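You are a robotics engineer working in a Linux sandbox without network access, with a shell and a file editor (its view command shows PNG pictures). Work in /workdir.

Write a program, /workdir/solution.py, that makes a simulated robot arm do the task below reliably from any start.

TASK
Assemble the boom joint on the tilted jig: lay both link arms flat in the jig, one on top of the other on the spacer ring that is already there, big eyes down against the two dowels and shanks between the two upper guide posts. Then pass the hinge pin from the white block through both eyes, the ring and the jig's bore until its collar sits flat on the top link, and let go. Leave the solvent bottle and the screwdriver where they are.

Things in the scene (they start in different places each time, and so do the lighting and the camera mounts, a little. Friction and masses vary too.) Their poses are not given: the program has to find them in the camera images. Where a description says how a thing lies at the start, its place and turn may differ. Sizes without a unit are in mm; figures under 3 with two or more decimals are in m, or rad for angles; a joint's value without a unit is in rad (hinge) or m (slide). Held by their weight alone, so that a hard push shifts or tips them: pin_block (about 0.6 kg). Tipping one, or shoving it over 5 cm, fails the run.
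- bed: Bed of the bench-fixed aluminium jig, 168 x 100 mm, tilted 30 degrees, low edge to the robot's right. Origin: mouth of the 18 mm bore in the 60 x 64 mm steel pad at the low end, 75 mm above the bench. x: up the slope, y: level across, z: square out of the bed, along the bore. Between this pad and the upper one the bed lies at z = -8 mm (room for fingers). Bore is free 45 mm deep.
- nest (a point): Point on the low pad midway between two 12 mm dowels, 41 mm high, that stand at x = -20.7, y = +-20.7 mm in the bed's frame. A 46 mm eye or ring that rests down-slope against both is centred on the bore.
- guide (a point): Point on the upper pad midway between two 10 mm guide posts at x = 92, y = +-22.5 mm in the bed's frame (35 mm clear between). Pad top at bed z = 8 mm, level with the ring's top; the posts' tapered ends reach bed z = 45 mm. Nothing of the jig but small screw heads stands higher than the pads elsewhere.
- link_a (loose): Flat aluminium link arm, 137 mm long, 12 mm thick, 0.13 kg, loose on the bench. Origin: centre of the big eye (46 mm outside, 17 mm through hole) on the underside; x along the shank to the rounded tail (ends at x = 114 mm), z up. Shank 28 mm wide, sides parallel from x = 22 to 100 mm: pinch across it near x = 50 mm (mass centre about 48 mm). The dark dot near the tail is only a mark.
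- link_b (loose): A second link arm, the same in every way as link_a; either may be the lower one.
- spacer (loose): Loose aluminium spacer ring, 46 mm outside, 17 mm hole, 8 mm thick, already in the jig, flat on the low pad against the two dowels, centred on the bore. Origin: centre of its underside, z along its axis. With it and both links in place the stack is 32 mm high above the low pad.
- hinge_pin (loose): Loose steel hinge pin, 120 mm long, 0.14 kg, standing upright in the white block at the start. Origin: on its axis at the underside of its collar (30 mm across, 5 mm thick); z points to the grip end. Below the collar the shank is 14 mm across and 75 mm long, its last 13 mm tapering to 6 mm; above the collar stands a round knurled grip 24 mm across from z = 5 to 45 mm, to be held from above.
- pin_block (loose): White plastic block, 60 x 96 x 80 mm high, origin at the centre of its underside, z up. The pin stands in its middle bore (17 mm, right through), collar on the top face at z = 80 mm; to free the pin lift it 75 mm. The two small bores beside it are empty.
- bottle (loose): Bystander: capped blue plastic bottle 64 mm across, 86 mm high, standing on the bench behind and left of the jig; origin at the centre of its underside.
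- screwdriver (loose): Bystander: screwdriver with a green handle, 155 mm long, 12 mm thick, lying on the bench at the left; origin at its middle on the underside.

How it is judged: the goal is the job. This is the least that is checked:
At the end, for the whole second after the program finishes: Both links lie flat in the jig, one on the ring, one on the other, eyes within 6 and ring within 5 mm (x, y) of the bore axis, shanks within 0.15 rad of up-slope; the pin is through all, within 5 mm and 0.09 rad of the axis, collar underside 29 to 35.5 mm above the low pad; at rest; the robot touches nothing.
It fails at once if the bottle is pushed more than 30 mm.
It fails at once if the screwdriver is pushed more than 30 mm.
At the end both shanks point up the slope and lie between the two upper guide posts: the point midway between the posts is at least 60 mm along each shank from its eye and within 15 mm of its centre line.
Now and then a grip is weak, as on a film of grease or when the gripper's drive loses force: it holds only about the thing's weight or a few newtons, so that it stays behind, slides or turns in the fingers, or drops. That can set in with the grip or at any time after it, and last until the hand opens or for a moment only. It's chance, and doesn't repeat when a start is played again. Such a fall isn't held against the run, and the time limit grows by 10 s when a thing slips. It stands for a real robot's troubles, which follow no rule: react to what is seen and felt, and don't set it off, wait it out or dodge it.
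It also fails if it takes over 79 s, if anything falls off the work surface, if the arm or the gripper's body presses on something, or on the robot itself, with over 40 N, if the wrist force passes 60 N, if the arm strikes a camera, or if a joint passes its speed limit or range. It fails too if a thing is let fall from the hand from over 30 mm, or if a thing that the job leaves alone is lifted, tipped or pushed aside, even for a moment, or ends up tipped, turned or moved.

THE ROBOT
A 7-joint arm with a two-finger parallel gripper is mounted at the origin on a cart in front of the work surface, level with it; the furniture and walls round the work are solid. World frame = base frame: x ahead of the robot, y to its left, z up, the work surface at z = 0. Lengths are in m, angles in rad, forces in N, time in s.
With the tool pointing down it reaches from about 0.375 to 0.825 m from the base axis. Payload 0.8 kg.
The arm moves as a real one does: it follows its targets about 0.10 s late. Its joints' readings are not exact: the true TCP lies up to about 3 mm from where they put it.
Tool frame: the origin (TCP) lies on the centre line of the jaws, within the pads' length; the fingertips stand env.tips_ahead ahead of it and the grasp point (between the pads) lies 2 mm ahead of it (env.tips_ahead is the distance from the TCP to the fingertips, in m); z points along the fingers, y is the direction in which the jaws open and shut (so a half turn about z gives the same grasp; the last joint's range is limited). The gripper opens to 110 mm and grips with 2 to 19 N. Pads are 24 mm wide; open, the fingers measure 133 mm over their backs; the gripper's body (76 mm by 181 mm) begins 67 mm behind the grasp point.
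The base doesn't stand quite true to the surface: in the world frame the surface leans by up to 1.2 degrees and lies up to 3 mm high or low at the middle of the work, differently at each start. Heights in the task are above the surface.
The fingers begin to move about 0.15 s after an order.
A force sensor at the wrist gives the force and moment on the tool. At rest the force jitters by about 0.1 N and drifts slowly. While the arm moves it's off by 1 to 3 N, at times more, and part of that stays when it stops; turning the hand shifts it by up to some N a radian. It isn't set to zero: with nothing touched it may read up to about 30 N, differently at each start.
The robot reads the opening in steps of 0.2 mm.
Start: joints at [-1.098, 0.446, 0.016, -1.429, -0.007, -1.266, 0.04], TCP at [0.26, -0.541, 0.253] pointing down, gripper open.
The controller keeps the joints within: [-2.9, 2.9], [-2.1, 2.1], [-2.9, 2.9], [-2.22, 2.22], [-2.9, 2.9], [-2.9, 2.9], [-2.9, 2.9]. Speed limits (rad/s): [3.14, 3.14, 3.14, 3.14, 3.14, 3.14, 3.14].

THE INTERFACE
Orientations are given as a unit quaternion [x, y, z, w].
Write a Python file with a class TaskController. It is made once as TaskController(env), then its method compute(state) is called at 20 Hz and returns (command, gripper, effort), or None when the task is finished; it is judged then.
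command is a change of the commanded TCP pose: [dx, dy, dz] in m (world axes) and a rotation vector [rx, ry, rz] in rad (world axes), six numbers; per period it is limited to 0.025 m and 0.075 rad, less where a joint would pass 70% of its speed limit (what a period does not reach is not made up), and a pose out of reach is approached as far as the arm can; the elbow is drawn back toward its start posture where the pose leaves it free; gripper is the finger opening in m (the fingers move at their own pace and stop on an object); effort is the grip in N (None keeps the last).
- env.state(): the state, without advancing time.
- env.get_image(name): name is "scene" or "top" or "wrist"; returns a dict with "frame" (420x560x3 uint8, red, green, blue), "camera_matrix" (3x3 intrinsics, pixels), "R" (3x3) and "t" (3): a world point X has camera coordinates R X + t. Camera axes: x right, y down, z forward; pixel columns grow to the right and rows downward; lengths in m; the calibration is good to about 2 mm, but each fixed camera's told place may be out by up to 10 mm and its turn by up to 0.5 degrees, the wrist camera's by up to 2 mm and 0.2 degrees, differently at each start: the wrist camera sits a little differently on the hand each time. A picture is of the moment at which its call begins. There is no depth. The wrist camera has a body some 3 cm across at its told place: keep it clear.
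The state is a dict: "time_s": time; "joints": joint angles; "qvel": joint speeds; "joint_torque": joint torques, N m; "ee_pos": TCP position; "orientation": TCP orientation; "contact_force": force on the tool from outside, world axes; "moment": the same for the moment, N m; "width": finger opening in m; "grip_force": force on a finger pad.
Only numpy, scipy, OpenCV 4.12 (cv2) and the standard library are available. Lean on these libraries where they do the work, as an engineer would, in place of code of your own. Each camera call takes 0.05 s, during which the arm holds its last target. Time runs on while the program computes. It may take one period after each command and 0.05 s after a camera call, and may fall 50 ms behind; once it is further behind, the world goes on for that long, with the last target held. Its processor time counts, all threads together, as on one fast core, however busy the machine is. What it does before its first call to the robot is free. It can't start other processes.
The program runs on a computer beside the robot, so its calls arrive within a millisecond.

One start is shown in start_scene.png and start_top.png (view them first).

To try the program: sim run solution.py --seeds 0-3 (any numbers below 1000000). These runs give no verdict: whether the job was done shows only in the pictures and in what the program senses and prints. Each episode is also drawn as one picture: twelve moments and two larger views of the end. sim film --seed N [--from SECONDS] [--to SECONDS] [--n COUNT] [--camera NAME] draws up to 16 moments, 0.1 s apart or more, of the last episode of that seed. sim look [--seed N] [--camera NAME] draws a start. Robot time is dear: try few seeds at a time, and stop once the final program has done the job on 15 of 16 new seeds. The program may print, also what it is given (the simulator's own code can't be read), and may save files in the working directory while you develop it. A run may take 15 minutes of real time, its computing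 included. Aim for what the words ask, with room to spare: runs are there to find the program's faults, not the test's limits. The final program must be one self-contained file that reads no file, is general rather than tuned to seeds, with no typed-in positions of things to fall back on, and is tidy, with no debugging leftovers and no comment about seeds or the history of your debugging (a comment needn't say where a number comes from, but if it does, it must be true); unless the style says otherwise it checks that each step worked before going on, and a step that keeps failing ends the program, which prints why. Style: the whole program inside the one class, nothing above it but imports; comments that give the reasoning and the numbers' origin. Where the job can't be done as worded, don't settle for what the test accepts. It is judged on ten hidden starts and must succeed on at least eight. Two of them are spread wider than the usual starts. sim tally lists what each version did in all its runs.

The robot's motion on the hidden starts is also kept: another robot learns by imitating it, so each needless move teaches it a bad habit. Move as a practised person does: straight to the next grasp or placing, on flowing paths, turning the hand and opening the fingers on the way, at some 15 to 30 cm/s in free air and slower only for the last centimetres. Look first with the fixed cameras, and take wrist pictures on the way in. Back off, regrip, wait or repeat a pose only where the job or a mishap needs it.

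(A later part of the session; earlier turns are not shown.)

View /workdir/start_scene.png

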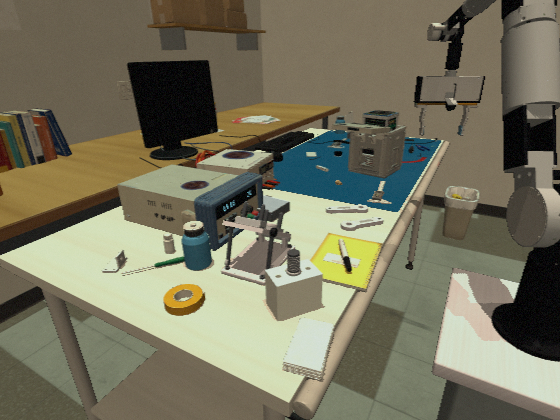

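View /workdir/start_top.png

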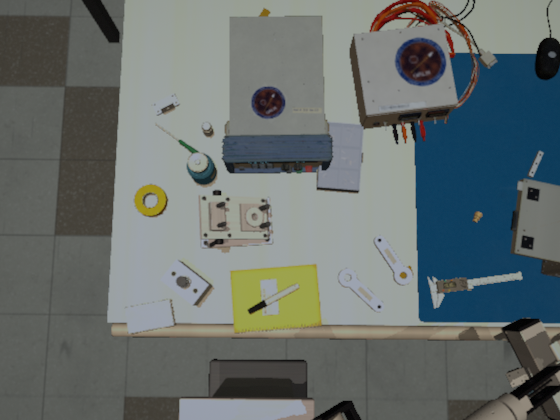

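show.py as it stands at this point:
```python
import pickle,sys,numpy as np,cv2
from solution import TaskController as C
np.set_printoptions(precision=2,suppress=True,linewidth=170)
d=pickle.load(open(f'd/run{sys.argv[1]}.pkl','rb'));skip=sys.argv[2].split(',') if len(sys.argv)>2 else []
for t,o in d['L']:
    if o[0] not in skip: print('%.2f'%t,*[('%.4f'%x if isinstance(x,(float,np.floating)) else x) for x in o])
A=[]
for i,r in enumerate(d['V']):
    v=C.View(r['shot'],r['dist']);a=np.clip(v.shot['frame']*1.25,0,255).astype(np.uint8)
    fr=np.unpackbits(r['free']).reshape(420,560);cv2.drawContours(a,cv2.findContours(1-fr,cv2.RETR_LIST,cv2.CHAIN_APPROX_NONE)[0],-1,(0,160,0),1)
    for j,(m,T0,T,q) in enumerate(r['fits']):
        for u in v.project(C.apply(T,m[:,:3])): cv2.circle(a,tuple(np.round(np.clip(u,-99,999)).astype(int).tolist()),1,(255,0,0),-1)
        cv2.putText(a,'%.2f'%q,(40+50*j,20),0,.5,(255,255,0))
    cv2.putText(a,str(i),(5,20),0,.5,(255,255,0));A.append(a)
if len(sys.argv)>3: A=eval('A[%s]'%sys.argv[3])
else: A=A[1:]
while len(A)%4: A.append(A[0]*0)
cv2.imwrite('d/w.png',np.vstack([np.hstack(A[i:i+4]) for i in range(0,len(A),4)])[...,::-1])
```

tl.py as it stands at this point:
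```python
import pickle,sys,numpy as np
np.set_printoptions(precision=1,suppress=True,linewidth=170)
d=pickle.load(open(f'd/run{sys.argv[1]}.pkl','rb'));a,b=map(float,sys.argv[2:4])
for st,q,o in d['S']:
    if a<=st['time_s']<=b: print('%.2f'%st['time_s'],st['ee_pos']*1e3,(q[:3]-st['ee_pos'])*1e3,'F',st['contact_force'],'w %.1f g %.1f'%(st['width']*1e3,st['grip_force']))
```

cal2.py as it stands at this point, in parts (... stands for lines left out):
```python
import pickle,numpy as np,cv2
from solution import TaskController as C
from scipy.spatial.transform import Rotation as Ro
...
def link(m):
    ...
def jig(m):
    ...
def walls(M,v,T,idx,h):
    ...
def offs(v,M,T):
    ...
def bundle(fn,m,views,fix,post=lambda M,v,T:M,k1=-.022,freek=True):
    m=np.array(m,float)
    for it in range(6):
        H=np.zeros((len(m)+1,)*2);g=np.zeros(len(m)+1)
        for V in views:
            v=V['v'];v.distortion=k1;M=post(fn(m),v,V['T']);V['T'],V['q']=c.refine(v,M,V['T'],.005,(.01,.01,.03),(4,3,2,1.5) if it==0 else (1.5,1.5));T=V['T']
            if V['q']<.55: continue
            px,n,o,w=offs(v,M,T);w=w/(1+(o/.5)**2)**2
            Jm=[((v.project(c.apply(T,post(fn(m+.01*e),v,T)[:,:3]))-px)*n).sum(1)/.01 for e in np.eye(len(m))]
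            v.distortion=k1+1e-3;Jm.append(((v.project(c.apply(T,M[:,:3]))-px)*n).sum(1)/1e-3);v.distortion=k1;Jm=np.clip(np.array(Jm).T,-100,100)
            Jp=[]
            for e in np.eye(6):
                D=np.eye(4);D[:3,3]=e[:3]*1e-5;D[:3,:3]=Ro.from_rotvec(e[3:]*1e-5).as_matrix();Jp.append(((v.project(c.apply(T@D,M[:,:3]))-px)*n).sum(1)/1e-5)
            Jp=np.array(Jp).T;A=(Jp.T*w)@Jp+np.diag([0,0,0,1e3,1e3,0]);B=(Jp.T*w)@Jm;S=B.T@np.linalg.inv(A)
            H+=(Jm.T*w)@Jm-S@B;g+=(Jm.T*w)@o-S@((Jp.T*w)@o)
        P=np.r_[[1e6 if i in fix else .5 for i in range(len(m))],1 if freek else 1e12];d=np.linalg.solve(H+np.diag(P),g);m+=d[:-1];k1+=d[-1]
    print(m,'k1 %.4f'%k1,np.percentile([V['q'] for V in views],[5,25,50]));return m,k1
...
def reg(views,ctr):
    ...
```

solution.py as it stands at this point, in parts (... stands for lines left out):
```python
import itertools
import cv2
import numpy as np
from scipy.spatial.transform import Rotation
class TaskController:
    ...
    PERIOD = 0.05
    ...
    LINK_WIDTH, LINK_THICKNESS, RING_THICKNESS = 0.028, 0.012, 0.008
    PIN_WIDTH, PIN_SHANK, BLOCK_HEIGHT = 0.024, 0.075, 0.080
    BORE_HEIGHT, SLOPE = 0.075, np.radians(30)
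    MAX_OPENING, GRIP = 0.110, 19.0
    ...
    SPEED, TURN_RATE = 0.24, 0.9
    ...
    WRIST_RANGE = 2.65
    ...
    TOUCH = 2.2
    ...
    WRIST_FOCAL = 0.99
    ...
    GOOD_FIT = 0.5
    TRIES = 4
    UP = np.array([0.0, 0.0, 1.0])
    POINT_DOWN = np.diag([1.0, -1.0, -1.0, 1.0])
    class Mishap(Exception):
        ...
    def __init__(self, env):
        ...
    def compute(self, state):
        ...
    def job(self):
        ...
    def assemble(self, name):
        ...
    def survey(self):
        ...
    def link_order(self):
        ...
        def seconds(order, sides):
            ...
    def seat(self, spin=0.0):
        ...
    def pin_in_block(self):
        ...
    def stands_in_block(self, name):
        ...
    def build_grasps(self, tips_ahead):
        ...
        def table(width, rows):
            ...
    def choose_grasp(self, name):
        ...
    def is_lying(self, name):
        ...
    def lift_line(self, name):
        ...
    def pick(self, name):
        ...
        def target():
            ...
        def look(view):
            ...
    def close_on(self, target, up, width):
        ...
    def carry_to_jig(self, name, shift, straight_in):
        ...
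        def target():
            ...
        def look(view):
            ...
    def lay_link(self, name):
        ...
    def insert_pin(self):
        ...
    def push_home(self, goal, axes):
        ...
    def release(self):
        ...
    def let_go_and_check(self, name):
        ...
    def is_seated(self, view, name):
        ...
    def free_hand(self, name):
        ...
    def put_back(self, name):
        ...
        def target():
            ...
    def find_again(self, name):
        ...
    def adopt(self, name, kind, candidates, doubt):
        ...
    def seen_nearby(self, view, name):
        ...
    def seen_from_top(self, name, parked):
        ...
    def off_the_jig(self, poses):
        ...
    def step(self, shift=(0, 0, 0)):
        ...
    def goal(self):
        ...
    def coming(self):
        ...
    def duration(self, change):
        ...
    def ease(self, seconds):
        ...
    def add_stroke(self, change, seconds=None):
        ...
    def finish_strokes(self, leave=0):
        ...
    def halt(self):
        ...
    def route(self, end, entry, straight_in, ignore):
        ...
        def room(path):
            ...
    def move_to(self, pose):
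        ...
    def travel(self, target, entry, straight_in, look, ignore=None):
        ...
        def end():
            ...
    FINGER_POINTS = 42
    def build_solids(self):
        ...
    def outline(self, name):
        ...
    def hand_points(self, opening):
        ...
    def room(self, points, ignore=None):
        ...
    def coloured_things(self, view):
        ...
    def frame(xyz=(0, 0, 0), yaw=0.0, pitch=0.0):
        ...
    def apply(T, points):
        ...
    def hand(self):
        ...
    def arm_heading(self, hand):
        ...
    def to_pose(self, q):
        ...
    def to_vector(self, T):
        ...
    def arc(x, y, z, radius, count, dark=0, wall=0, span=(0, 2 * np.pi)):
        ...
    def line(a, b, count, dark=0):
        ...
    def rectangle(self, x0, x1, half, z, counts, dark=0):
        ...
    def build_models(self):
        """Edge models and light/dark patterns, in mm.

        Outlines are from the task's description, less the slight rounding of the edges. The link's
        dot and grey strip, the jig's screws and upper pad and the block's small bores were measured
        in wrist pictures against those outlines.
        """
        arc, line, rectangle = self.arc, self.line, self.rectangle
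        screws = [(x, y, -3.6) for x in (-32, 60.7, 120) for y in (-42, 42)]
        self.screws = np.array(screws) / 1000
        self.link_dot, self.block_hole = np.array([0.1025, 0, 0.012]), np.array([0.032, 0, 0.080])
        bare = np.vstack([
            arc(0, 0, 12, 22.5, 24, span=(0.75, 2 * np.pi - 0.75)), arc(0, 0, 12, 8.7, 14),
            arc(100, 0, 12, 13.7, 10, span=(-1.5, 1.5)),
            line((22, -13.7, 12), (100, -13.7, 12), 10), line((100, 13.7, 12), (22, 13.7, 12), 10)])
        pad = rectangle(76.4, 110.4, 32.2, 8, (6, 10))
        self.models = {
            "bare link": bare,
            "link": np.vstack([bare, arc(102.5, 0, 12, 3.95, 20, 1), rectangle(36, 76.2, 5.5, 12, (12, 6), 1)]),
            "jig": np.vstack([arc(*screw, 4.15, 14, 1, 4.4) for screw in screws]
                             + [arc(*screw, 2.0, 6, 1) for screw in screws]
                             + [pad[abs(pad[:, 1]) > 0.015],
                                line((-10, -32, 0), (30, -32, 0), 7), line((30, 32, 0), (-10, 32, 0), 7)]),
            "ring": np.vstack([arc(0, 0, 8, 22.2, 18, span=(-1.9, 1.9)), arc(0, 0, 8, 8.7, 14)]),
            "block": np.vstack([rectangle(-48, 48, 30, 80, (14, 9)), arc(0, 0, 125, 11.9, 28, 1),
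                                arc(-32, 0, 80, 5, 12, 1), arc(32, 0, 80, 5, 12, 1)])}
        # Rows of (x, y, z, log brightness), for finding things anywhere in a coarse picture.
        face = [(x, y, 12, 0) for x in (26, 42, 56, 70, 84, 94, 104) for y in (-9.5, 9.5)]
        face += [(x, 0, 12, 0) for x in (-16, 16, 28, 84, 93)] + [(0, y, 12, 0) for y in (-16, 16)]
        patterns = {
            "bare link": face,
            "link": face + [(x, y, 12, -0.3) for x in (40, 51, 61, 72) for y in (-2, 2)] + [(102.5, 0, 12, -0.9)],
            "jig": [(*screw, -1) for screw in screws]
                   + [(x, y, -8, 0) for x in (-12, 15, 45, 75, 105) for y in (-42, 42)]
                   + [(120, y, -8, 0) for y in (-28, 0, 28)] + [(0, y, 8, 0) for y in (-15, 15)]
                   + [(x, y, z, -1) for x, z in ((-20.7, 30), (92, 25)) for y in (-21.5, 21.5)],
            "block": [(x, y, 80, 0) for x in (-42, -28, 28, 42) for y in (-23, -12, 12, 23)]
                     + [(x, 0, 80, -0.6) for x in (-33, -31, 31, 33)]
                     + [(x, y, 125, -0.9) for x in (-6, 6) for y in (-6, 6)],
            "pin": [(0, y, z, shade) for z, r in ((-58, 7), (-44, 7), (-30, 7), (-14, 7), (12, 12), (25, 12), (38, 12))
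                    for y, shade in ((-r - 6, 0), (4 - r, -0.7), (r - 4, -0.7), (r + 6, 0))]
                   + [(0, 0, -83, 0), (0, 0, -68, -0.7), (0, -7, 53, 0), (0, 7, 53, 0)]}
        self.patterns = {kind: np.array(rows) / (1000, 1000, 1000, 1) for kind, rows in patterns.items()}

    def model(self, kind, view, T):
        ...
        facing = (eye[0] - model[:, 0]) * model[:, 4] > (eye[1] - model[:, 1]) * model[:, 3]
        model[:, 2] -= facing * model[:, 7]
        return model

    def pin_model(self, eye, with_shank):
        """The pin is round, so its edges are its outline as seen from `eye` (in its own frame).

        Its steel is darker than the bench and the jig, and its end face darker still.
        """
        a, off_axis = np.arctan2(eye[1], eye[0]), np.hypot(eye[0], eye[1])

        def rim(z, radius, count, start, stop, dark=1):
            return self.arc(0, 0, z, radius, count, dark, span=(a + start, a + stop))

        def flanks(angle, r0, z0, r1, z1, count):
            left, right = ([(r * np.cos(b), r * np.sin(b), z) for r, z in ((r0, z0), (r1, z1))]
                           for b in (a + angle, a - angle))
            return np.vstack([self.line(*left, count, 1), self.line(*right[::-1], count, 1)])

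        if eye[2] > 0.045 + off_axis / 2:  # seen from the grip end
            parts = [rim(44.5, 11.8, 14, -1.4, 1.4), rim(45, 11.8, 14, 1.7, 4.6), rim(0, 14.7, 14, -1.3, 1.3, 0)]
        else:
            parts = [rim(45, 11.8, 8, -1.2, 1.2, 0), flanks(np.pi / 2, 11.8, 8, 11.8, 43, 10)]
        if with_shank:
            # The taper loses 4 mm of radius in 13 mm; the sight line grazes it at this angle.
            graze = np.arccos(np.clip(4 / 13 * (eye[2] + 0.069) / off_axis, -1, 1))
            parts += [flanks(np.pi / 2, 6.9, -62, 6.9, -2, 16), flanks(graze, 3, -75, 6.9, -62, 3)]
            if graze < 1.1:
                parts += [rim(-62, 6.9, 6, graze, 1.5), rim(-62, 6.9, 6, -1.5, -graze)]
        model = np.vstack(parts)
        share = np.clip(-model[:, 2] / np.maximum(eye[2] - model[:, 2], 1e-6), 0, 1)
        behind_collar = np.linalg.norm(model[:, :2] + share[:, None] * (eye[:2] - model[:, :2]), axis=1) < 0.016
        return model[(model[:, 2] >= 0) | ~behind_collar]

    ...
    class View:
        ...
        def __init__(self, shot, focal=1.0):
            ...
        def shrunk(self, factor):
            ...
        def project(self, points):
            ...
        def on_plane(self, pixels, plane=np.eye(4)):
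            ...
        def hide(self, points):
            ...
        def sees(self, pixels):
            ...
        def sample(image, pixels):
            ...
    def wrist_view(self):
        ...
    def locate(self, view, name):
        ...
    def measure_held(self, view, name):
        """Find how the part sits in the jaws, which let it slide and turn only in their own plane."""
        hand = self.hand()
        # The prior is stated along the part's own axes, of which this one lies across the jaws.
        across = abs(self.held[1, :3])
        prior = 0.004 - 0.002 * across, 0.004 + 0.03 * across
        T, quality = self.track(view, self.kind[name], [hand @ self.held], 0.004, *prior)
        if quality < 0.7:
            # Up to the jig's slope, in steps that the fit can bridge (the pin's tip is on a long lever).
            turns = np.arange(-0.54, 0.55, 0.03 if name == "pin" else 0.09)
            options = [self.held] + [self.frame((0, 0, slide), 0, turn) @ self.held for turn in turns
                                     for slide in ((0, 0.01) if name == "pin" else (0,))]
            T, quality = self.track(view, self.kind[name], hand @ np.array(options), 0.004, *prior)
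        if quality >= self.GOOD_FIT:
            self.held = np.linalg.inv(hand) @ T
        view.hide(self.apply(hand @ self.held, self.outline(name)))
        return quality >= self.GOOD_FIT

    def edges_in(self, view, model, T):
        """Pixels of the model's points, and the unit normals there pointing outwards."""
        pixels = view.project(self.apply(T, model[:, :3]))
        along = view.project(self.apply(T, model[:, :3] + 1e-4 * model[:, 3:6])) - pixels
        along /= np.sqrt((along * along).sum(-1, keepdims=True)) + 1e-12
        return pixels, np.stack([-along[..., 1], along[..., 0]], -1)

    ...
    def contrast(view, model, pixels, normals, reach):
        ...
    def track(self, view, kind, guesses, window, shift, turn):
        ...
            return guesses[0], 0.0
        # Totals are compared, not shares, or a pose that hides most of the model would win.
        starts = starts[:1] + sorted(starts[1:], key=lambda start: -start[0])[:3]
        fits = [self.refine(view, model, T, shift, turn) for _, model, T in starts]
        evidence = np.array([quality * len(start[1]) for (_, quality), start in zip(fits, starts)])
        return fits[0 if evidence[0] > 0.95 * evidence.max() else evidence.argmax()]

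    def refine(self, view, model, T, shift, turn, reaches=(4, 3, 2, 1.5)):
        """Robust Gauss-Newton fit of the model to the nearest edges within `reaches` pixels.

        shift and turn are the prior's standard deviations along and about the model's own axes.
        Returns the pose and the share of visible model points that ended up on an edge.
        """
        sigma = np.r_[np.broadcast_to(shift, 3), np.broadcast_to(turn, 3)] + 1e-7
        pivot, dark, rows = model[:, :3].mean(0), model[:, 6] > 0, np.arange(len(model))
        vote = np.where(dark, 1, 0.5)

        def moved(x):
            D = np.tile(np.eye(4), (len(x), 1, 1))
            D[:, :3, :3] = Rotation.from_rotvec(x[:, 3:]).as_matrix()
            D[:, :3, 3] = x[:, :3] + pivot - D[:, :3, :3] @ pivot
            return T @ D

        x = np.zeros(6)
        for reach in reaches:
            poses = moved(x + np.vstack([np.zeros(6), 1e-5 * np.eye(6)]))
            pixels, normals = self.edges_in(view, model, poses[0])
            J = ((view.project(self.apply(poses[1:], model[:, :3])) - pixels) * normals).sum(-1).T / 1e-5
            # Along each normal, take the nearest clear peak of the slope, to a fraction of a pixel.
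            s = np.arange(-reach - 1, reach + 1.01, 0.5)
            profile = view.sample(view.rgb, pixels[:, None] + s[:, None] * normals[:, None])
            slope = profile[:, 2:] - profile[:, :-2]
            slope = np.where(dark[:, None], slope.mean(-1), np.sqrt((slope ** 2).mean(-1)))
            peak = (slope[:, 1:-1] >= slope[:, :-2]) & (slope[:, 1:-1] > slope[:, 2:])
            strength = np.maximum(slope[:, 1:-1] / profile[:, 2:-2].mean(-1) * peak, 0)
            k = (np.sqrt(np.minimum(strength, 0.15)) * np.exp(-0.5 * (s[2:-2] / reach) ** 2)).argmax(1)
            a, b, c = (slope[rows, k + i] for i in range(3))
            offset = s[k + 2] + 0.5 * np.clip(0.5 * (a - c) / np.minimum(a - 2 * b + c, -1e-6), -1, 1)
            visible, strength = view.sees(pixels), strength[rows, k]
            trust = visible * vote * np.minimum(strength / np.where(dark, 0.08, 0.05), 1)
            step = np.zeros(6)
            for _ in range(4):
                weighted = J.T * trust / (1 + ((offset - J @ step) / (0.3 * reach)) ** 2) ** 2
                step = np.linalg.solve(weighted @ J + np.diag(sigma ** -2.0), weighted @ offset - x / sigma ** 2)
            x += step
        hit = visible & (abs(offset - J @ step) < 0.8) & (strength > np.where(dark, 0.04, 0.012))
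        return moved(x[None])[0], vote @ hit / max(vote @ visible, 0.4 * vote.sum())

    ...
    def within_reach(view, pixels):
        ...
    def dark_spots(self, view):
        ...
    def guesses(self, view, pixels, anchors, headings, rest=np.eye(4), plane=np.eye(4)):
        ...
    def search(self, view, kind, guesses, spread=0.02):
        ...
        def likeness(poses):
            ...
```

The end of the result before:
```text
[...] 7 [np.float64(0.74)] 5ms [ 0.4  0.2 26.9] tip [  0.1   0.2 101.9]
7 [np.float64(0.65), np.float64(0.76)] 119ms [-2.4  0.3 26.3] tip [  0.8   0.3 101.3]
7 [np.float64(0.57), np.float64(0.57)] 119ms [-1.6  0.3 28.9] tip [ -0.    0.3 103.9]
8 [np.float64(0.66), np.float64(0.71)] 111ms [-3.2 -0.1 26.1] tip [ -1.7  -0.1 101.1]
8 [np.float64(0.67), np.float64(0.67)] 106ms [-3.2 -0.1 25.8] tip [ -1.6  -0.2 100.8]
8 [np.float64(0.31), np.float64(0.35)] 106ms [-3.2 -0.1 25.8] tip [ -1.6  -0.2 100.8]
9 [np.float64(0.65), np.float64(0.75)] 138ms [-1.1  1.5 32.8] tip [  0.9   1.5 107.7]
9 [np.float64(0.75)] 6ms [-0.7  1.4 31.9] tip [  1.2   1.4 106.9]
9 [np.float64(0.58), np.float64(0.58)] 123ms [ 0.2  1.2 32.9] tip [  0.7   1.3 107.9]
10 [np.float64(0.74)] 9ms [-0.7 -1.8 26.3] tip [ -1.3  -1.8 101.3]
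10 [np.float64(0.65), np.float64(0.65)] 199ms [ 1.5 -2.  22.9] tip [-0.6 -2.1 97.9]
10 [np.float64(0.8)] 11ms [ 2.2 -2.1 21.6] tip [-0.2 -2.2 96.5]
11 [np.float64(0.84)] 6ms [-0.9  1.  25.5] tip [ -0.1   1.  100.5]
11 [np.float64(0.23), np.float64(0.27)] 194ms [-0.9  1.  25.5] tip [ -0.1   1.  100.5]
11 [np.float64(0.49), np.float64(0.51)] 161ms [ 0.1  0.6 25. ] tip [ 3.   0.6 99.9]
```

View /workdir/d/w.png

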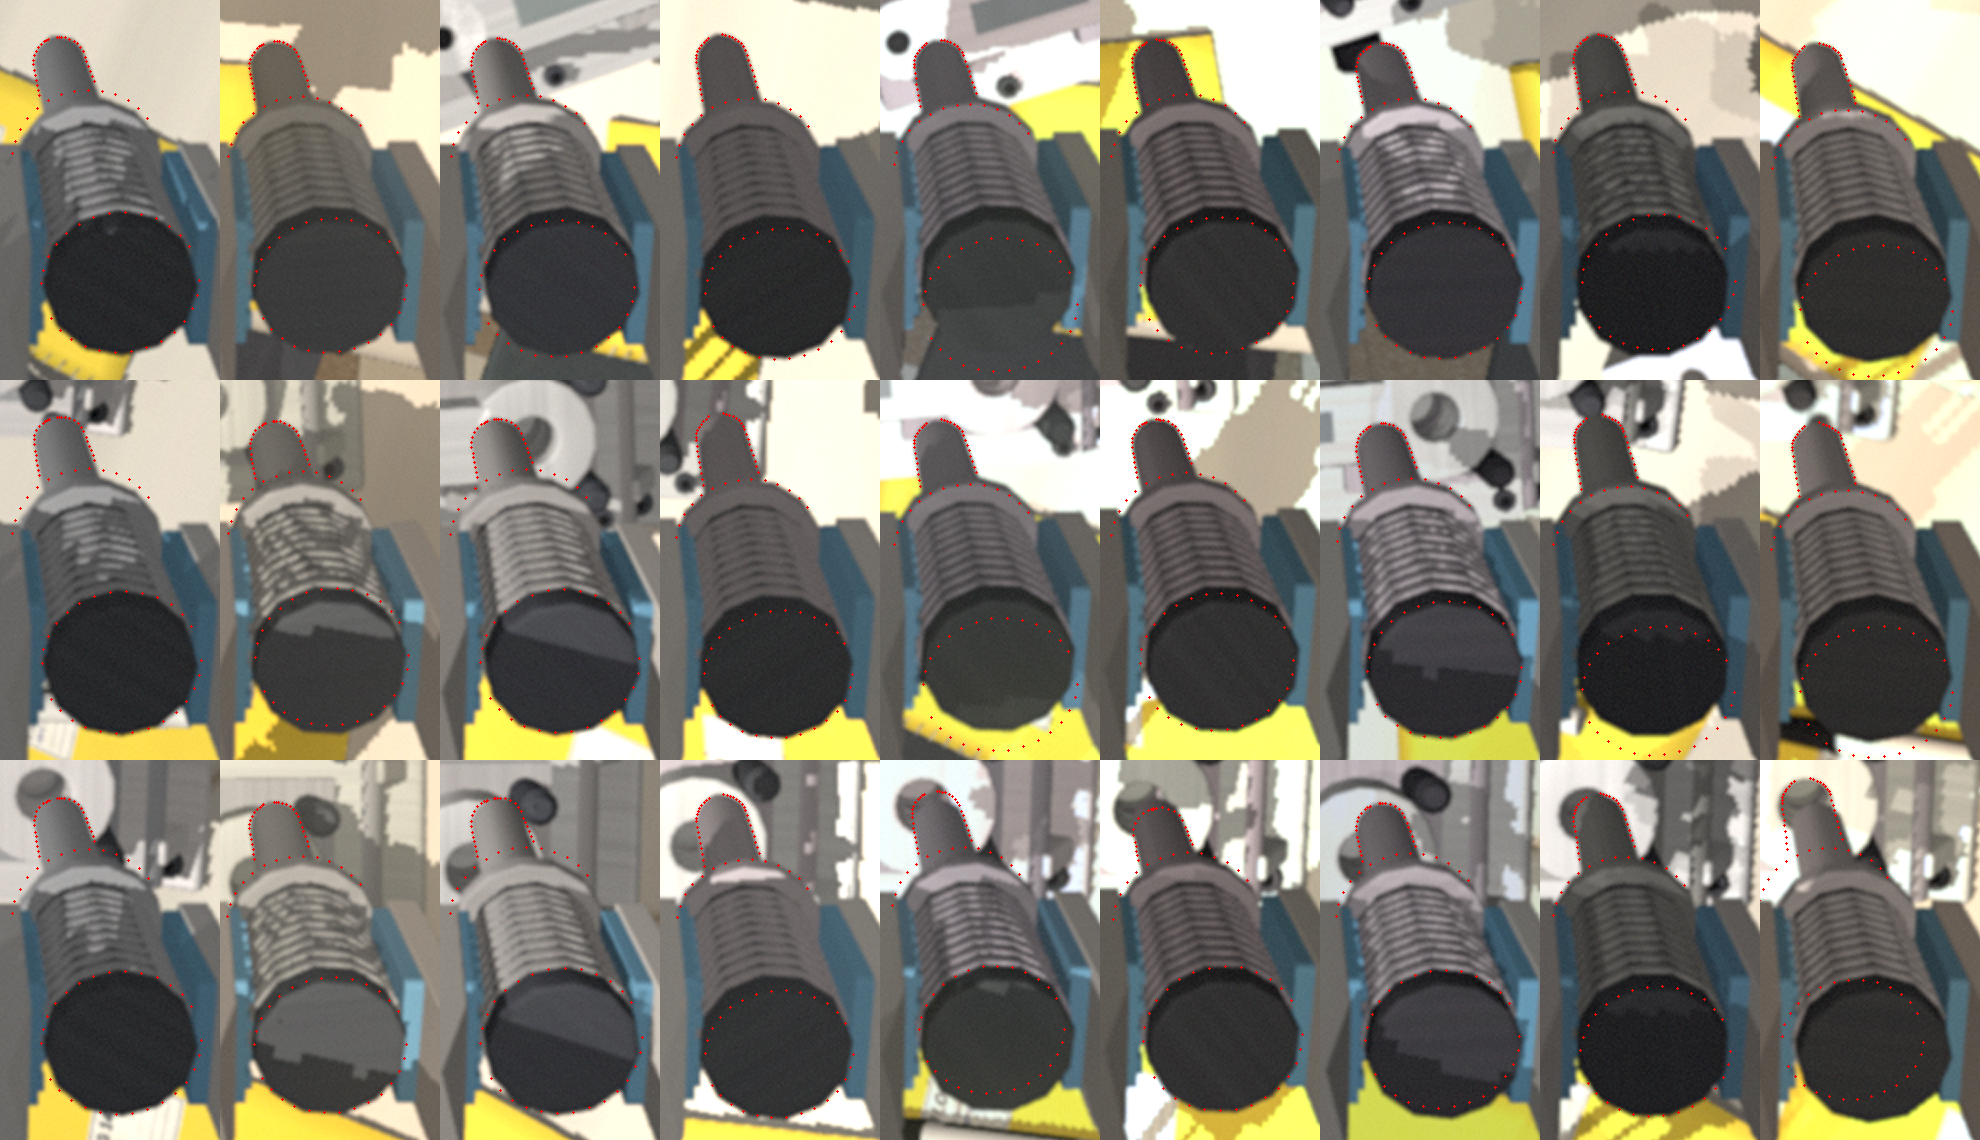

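```bash
cd /workdir; python3 - <<'E'
s=open('tp.py').read()
s=s[:s.index("def track")]
c2=open('cal2.py').read()
s+="arc,line=c.arc,c.line\n"+c2[c2.index("def offs"):c2.index("LV=[]")].replace("M=post(fn(m),v,V['T'])","M=post(m,v,V['T'])").replace("post(fn(m+.01*e),v,T)","post(m+.01*e,v,T)").replace("(4,3,2,1.5) if it==0","(8,6,4,3,2,1.5) if it<2").replace("c.refine(v,M,V['T'],.005,(.01,.01,.03)","c.refine(v,M,V['T'],.003,(.004,.02,.0)")
s+='''
def post(m,v,T):
    zc,rc,rk,zk,rs=m;eye=c.apply(np.linalg.inv(T),v.centre);a=np.arctan2(eye[1],eye[0]);oa=np.hypot(*eye[:2])
    rim=lambda z,r,n,s0,s1,d=1:arc(0,0,z,r,n,d,span=(a+s0,a+s1))
    def flanks(angle, r0, z0, r1, z1, count):
        left, right = ([(r * np.cos(b), r * np.sin(b), z) for r, z in ((r0, z0), (r1, z1))] for b in (a + angle, a - angle))
        return np.vstack([line(*left, count, 1), line(*right[::-1], count, 1)])
    return np.vstack([rim(zc,rc,14,-1.4,1.4),rim(45,rc,14,1.7,4.6),rim(zk,rk,14,-1.3,1.3,0),flanks(np.pi/2,rs,-62,rs,-26,8),rim(-62,rs,6,.4,1.5),rim(-62,rs,6,-1.5,-.4)])
VV=[]
for s in range(12):
    d=pickle.load(open(f'd/run{s}.pkl','rb'));R=[r for r in d['V'] if any(f[1]=='pin' for f in r['fits'])][:2]
    for r in R:
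        H=np.linalg.inv(cam(r['shot']))@X;c.hand=lambda:H
        c.state=dict(width=.0236);c.env=types.SimpleNamespace(state=lambda:c.state,get_image=lambda n:r['shot']);v=c.wrist_view()
        VV.append(dict(v=v,H=H,T=H@np.linalg.inv(c.frame((0,0,.026))@c.POINT_DOWN)))
np.set_printoptions(precision=2)
m,_=bundle(None,[42.5,11.8,14.7,1.5,6.9],VV,[2],post,k1=0,freek=False)
for V in VV:
    h=np.linalg.inv(V['H'])@V['T'];print(round(V['q'],2),h[:3,3]*1e3,c.apply(h,(0,0,-.075))*1e3)
    v=V['v'];a=cv2.resize(np.clip(v.shot['frame']*1.4,0,255).astype(np.uint8),None,fx=3,fy=3,interpolation=cv2.INTER_CUBIC)
    for u in v.project(C.apply(V['T'],post(m,v,V['T'])[:,:3])): cv2.circle(a,tuple(np.round(u*3+1).astype(int).tolist()),1,(255,0,0),-1)
    A.append(a[570:1140,870:1200])
cv2.imwrite('d/w.png',np.vstack([np.hstack(A[0:12:2]),np.hstack(A[12::2])])[...,::-1])
'''
open('cal4.py','w').write(s)
E
OMP_NUM_THREADS=1 python3 cal4.py
```

View /workdir/d/w.png

```text
[40.57 11.36 14.7   1.81  6.88] k1 0.0000 [0.74 0.82 0.88]
0.88 [-0.35  0.54 26.42] [ -0.28   0.4  101.42]
0.88 [-0.1   0.46 26.08] [  0.02   0.35 101.08]
0.91 [ 0.49 -1.3  24.39] [-1.14 -0.84 99.37]
0.75 [ 0.33 -1.2  24.73] [-1.21 -0.82 99.71]
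0.82 [ 0.87 -0.07 23.96] [-0.21 -0.6  98.95]
0.85 [ 0.79 -0.02 24.05] [-0.31 -0.55 99.04]
0.89 [-0.37  0.36 26.07] [  0.45   1.05 101.07]
0.77 [-0.29  0.32 26.01] [  0.65   0.98 101.  ]
0.73 [ 0.63  0.02 24.75] [-0.94  0.22 99.73]
0.92 [ 0.37  0.13 25.36] [ -1.07   0.28 100.34]
0.82 [ 0.24  0.15 25.39] [ -0.98  -0.43 100.37]
0.92 [ 0.39  0.24 25.22] [ -0.89  -0.44 100.21]
0.81 [ 0.7   0.58 22.77] [-1.21  0.74 97.75]
0.91 [ 0.56  0.64 23.01] [-1.38  0.81 97.99]
0.93 [-0.29 -0.29 26.36] [  0.42   0.37 101.36]
0.92 [-0.31 -0.21 26.33] [  0.3    0.44 101.32]
0.94 [-0.53 -0.54 24.28] [-1.6  -0.25 99.27]
0.89 [-0.72 -0.55 24.67] [-1.69 -0.21 99.67]
0.89 [ 1.03  0.91 28.56] [  1.97   1.16 103.56]
0.86 [ 1.22  0.86 28.18] [  2.1    1.14 103.17]
0.84 [-0.49 -1.63 25.52] [ -1.25  -1.91 100.52]
0.77 [-0.52 -1.57 25.57] [ -1.32  -1.84 100.57]
0.91 [ 0.53  0.63 22.64] [ 0.56  0.81 97.64]
0.61 [ 0.88  0.71 22.15] [ 0.84  0.87 97.15]
```

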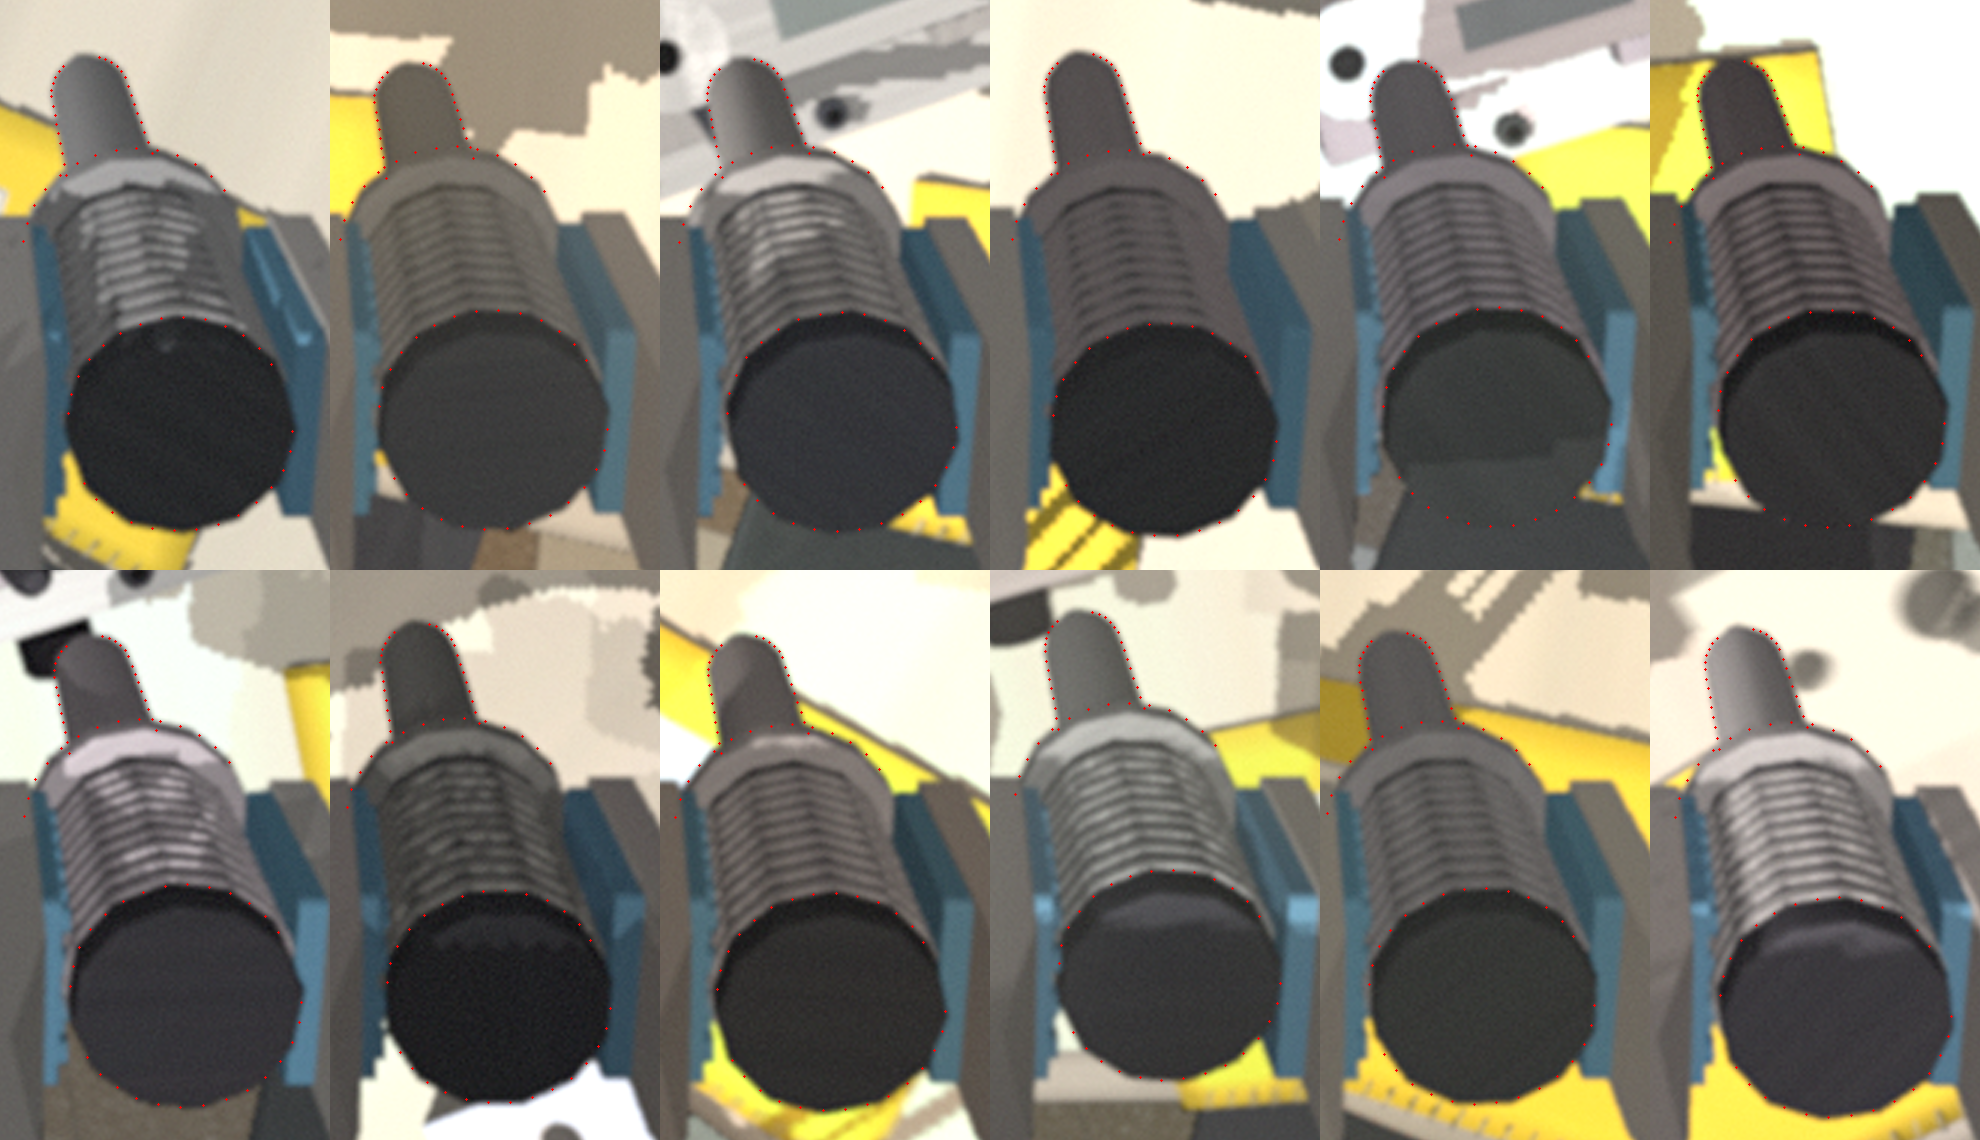

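```bash
cd /workdir; python3 - <<'E'
s=open('solution.py').read()
s=s.replace("[rim(44.5, 11.8, 14, -1.4, 1.4), rim(45, 11.8, 14, 1.7, 4.6), rim(0, 14.7, 14, -1.3, 1.3, 0)]","[rim(40.7, 11.4, 16, -1.4, 1.4), rim(45, 11.4, 16, 1.7, 4.6), rim(1.5, 14.7, 14, -1.3, 1.3, 0)]")
s=s.replace("Its steel is darker than the bench and the jig, and its end face darker still.","Its steel is darker than the bench and the jig, and the cap on its grip (22.8 mm across and\n        4.3 mm high, measured in wrist pictures) is darker still.")
s=s.replace("arc(0, 0, 125, 11.9, 28, 1)","arc(0, 0, 125, 11.4, 28, 1, 4.3)")
s=s.replace("flanks(np.pi / 2, 6.9, -62, 6.9, -2, 16)","flanks(np.pi / 2, 6.9, -62, 6.9, -2, 13)")
s=s.replace("reaches=(4, 3, 2, 1.5)","reaches=(5, 4, 3, 2, 1.5)")
i=s.index("        if quality < 0.7:\n");j=s.index("    def edges_in")
s=s[:i]+'''        measured = quality >= self.GOOD_FIT + 0.1
        if not measured:
            # Up to the jig's slope, in steps that the fit can bridge (the pin's tip is on a long lever).
            turns = np.arange(-0.54, 0.55, 0.03 if name == "pin" else 0.09)
            options = [self.frame((0, 0, slide), 0, turn) @ self.held for turn in turns
                       for slide in ((0, 0.01) if name == "pin" else (0,))]
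            T, quality = self.track(view, self.kind[name], hand @ np.array([self.held] + options), 0.004, *prior)
            measured = quality >= self.GOOD_FIT + 0.1
        if measured:
            self.held = np.linalg.inv(hand) @ T
        view.hide(self.apply(hand @ self.held, self.outline(name)))
        return measured

'''+s[j:]
open('solution.py','w').write(s)
E
OMP_NUM_THREADS=1 python3 tp.py | sed 's/np.float64//g'; for a in 0.1 -0.25; do OMP_NUM_THREADS=1 python3 tp.py $a | sed 's/np.float64//g' | awk 'NR%3==1'; done; python3 show.py 11 | sed -n '/grasp link 1/,/grasp pin/p' | head -40; python3 tl.py 11 14.3 15.3
```

View /workdir/d/w.png

```text
0 [(0.96)] 6ms [-0.2  0.4 26.2] tip [ -0.1   0.4 101.2]
0 [(0.85)] 6ms [-0.1  0.4 26.1] tip [  0.    0.4 101.1]
0 [(0.78)] 6ms [-0.   0.5 25.8] tip [ -0.2   0.4 100.8]
1 [(0.83)] 8ms [-0.  -1.  25.6] tip [ -1.4  -0.9 100.6]
1 [(0.83)] 10ms [ 0.4 -1.2 24.7] tip [-1.2 -1.  99.7]
1 [(0.78)] 8ms [ 0.2 -1.2 24.9] tip [-1.4 -0.9 99.9]
2 [(0.68)] 9ms [ 0.8 -0.3 24.2] tip [-0.1 -0.5 99.2]
2 [(0.88)] 9ms [ 0.9 -0.1 23.8] tip [-0.2 -0.4 98.8]
2 [(0.62)] 8ms [ 1.  -0.  23.9] tip [ 0.2 -0.4 98.9]
3 [(0.71)] 7ms [-1.   0.9 27.5] tip [  0.1   1.  102.5]
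3 [(0.61)] 8ms [-0.6  0.6 26.9] tip [  0.7   0.8 101.9]
3 [(0.7)] 10ms [-0.8  0.8 27.1] tip [  0.2   1.  102.1]
4 [(0.78)] 9ms [-0.1  0.3 26.5] tip [ -1.3   0.3 101.5]
4 [(0.92)] 7ms [ 0.3  0.1 25.7] tip [ -1.1   0.3 100.6]
4 [(0.77)] 11ms [ 0.3  0.1 25.4] tip [ -1.1   0.2 100.4]
5 [(0.62)] 12ms [ 0.2 -0.2 25.3] tip [ -0.9  -0.3 100.3]
5 [(0.85)] 7ms [ 0.3  0.1 25.3] tip [ -0.9  -0.3 100.3]
5 [(0.68)] 7ms [ 0.3  0.2 25.2] tip [ -1.1  -0.3 100.2]
6 [(0.76)] 7ms [ 0.6  0.6 23.2] tip [-1.2  0.7 98.2]
6 [(0.93)] 6ms [ 0.4  0.7 23.4] tip [-1.4  0.8 98.4]
6 [(0.9)] 6ms [ 0.6  0.6 23.1] tip [-1.4  0.7 98.1]
7 [(0.81)] 6ms [-0.6  0.1 27.2] tip [  0.3   0.3 102.2]
7 [(0.87)] 6ms [-0.6  0.1 26.8] tip [  0.2   0.3 101.8]
7 [(0.67)] 6ms [-0.  -0.2 25.9] tip [  0.6   0.2 100.9]
8 [(0.91)] 6ms [-0.8 -0.4 24.8] tip [-1.7 -0.3 99.8]
8 [(0.88)] 6ms [-0.7 -0.5 24.6] tip [-1.6 -0.3 99.6]
8 [(0.76)] 6ms [-0.6 -0.5 24.5] tip [-1.6 -0.3 99.5]
9 [(0.91)] 6ms [ 1.3  0.9 28.2] tip [  2.2   1.  103.2]
9 [(0.91)] 7ms [ 1.3  0.9 28.1] tip [  2.1   1.1 103.1]
9 [(0.79)] 6ms [ 1.4  0.8 27.9] tip [  2.2   1.  102.9]
10 [(0.94)] 6ms [-0.3 -1.7 25.2] tip [ -1.   -1.9 100.2]
10 [(0.84)] 6ms [-0.3 -1.6 25.2] tip [ -1.1  -1.9 100.2]
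10 [(0.94)] 6ms [-0.3 -1.6 25.1] tip [ -1.1  -1.9 100.1]
11 [(0.96)] 6ms [ 0.5  0.6 22.7] tip [ 0.6  0.7 97.7]
11 [(0.64)] 6ms [ 0.9  0.6 22.1] tip [ 0.9  0.8 97.1]
11 [(0.69)] 6ms [ 2.4  0.2 21. ] tip [ 3.8  0.3 96. ]
0 [(0.53), (0.94)] 195ms [-0.5  0.5 26.9] tip [ -0.2   0.4 101.9]
1 [(0.58), (0.84)] 176ms [ 0.5 -1.1 24.6] tip [-1.2 -0.9 99.6]
2 [(0.47), (0.73)] 114ms [ 1.5 -0.5 22.7] tip [ 0.3 -0.6 97.7]
3 [(0.61)] 6ms [-3.   0.6 21.2] tip [ 2.8  0.6 96. ]
4 [(0.54), (0.76)] 122ms [-1.4  0.6 29.4] tip [ -2.2   0.6 104.4]
5 [(0.3), (0.68)] 112ms [ 1.1 -0.4 23.3] tip [-0.4 -0.4 98.3]
6 [(0.12), (0.77)] 113ms [ 0.8  0.6 22.7] tip [-1.2  0.7 97.7]
7 [(0.62)] 8ms [-2.5 -0.1 20.7] tip [ 3.  -0.2 95.4]
8 [(0.22), (0.92)] 198ms [-0.5 -0.6 24.3] tip [-1.4 -0.4 99.2]
9 [(0.5), (0.88)] 122ms [ 0.9  1.  29. ] tip [  2.    1.1 104. ]
10 [(0.23), (0.87)] 125ms [-0.9 -1.6 26.3] tip [ -1.3  -1.8 101.3]
11 [(0.63)] 10ms [-2.4  0.7 21.1] tip [ 1.8  0.7 96. ]
0 [(0.57), (0.94)] 112ms [-0.6  0.5 27. ] tip [ -0.3   0.5 102. ]
1 [(0.51), (0.84)] 106ms [ 0.5 -1.1 24.5] tip [-1.2 -0.9 99.5]
2 [(0.65)] 5ms [-6.9 -0.4 20.5] tip [-26.2  -0.4  93. ]
3 [(0.5), (0.75)] 113ms [ 0.2  0.6 25. ] tip [  0.8   0.7 100. ]
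4 [(0.44), (0.76)] 111ms [-1.4  0.6 29.6] tip [ -2.2   0.6 104.6]
5 [(0.33), (0.63)] 108ms [-2.1  0.2 30.3] tip [ -2.1   0.1 105.3]
6 [(0.37), (0.79)] 115ms [ 0.7  0.6 22.9] tip [-1.1  0.6 97.9]
7 [(0.59), (0.8)] 122ms [ 0.2 -0.1 25.4] tip [  0.7   0.1 100.4]
8 [(0.42), (0.9)] 120ms [-0.5 -0.5 24.4] tip [-1.5 -0.4 99.3]
9 [(0.39), (0.88)] 120ms [ 0.9  1.  28.9] tip [  1.9   1.1 103.9]
10 [(0.21), (0.85)] 135ms [-0.9 -1.6 26.3] tip [ -1.3  -1.8 101.3]
11 [(0.59), (0.96)] 133ms [ 0.7  0.6 22.4] tip [ 0.7  0.7 97.4]
8.49 grasp link 1 [ 34. -34.  17. 180.   0. 180.] 0.1100 0.0000
8.49 route 34 0.2082 [ 0.51  0.14  0.02 -0.    0.    0.85]
9.54 track 8 link 0.4944 [ 555.04  136.96   -1.37 -130.79    0.01    0.  ] [ 1.99  1.16 -0.82]
9.54 track 8 link 0.4833 [ 555.03  136.99   -1.46 -130.85    0.      0.  ] [ 1.97  1.13 -0.91]
9.79 track 9 link 0.5222 [ 554.79  136.71   -1.85 -130.87   -0.     -0.01] [ 2.34  1.14 -1.3 ]
9.99 track 10 link 0.7333 [ 554.61  136.51   -2.31 -130.73    0.01   -0.02] [ 0.27 -0.01 -0.47]
11.34 route 72 0.2260 [ 0.59 -0.08  0.13  0.51 -0.02 -1.62]
13.54 track 11 link 0.5776 [588.01 -50.62 199.11 131.48 -14.98 -14.27] [ 1.2   1.07 -0.37]
13.54 held True [ 32.8    1.07  17.37 179.96  -0.23 180.  ]
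13.54 track 11 jig 0.4514 [589.14 -87.    76.96  87.07 -29.55   0.16] [ 1.    2.47 -0.47]
13.54 track 11 jig 0.4792 [589.7  -85.62  74.57  87.35 -29.45   0.09] [ 1.04  1.97 -3.24]
14.34 track 12 link 0.6348 [ 589.3  -114.56  156.74   93.98  -36.5    -3.21] [ 3.16 -0.05 -6.93]
14.34 held True [ 29.67   1.02  24.31 179.94   8.41 179.99]
14.34 track 12 jig 0.7303 [590.22 -85.99  75.48  87.13 -29.55   0.13] [ 1.19  1.43 -2.28]
14.74 track 13 link 0.6783 [ 593.44 -109.43  125.28   87.56  -30.45   -0.25] [-0.03  0.    0.12]
14.74 held True [ 29.72   1.03  24.2  179.92   8.23 179.99]
14.74 track 13 jig 0.8217 [590.16 -85.39  75.52  87.47 -29.85  -0.22] [ 0.54  0.1  -0.25]
15.24 route 71 0.2486 [ 0.51  0.14  0.04  0.11 -0.09  0.86]
18.19 track 14 link 0.9391 [ 546.33  133.25  138.24 -142.7     5.61   -2.55] [-1.49 -0.3   4.18]
18.19 held True [ 31.79   0.72  20.27 179.92   3.66 179.99]
18.54 track 15 link 0.9217 [ 534.14  156.26   74.69 -133.01    2.26   -0.5 ] [-0.28 -0.12  0.83]
18.54 held True [ 32.13   0.6   19.46 179.87   3.14 179.98]
19.49 release [ 170.76   73.31 -207.22  137.86  -23.21   19.21]
20.29 search link [ 529.6   159.54   -0.   -131.29    0.      0.  ]
20.29 search link [362.12 104.07  -0.   -12.1   -0.    -0.  ]
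20.29 track 16 link 0.8500 [ 528.3   159.2    -0.86 -130.64    0.51    0.1 ] [ 1.11 -0.74 -0.86]
20.29 track 16 link 0.6216 [360.64 102.06  -6.49 -12.44  -1.08   1.48] [-1.02 -2.28 -6.49]
20.29 grasp link 1 [ 50. -12.  17. 180.   0. 180.] 0.0720 0.0000
20.29 route 20 0.1113 [ 0.49  0.13  0.02  0.01 -0.01  0.86]
20.69 track 17 link 0.8500 [ 528.39  159.31   -1.28 -130.63    0.51    0.1 ] [-0.13 -0.01 -0.41]
20.79 track 18 link 0.8444 [ 528.1   159.24   -2.27 -130.6     0.58    0.1 ] [ 0.24 -0.18 -0.99]
21.04 track 19 link 0.7778 [ 528.08  159.41   -3.4  -130.58    0.65    0.09] [-0.11 -0.13 -1.13]
22.14 route 72 0.2290 [ 0.59 -0.06  0.14  0.52 -0.03 -1.62]
24.34 track 20 link 0.9091 [592.82 -52.96 198.97 131.66 -15.87 -14.73] [-0.5   0.78  1.03]
24.34 held True [  50.5     0.78   15.97 -179.95    0.53  180.  ]
24.34 track 20 jig 0.4786 [588.95 -87.04  76.06  86.9  -29.77   0.11] [-1.21  1.13  1.31]
24.34 track 20 jig 0.5429 [588.78 -85.95  71.34  86.53 -29.84   0.29] [-2.62  1.36 -3.32]
25.14 track 21 link 0.8951 [ 586.67 -119.43  154.89   92.44  -28.33   -2.53] [ 0.05  0.04 -0.13]
25.14 held True [  50.45    0.81   16.1  -179.91    0.57  180.  ]
25.14 track 21 jig 0.7753 [590.25 -85.51  74.91  87.12 -29.74  -0.01] [ 2.23 -1.42  2.84]
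14.34 [588.2 -99.9 192.2] [ 2.1 -1.5 -7.6] F [-6.5  2.6 -6.9] w 27.9 g 18.7
14.44 [ 589.1 -102.2  187.3] [ 1.7  1.1 -7.3] F [-7.2  2.3 -6.8] w 27.9 g 18.7
14.49 [ 591.  -102.4  185.2] [  0.2   2.7 -10.3] F [-6.6  1.8 -6.6] w 27.9 g 18.7
14.54 [ 593.3 -103.7  182.4] [ -2.    6.1 -12.9] F [-5.8 -0.2 -6. ] w 27.9 g 18.7
14.59 [ 594.8 -102.8  177.5] [ -3.5   7.9 -13.8] F [-5.4  1.7 -5.6] w 27.9 g 18.7
14.64 [595.3 -99.6 171. ] [ -4.1   7.9 -12.9] F [-5.4  2.8 -6.6] w 27.9 g 18.7
14.69 [595.3 -95.5 164.6] [ -4.   7. -12.] F [-6.9  3.9 -5.9] w 27.9 g 18.7
14.74 [595.2 -91.1 158.9] [ -3.7   5.7 -11.6] F [-6.7  5.1 -6.8] w 27.9 g 18.7
14.84 [594.1 -87.8 151.2] [-2.6  5.1 -8.8] F [-6.6  4.2 -5.9] w 27.9 g 18.7
14.89 [594.1 -87.1 148.5] [ -2.5   6.8 -10.2] F [-6.2  2.7 -5.9] w 27.9 g 18.7
14.94 [594.  -84.8 145.4] [ -2.4   6.5 -10.4] F [-5.7  2.4 -5.1] w 27.9 g 18.7
14.99 [593.8 -81.3 141.9] [-2.2  4.3 -9. ] F [-6.   2.6 -6.2] w 27.9 g 18.7
15.04 [593.3 -78.2 138.5] [-2.4  1.8 -7.1] F [-6.3  2.8 -6.4] w 27.9 g 18.7
15.09 [592.6 -76.3 135.7] [-2.1 -0.2 -5.1] F [-6.1  3.1 -6. ] w 27.9 g 18.7
15.14 [591.9 -75.7 133.8] [-1.4 -0.8 -4.1] F [-6.6  2.3 -3.2] w 27.9 g 18.7
15.19 [591.4 -75.7 132.5] [-0.9 -0.7 -3.2] F [-7.5  2.9 -4.5] w 27.9 g 18.8
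15.24 [591.2 -76.2 131.6] [-0.7 -0.3 -2.4] F [-7.1  2.6 -3.2] w 27.7 g 19.0
```

```text
read_image /workdir/d/w.png failed: ret.returncode=1, ret.stderr=b'convert: the picture is 2240x6300 pixels; each side may be at most 4096\n'
```

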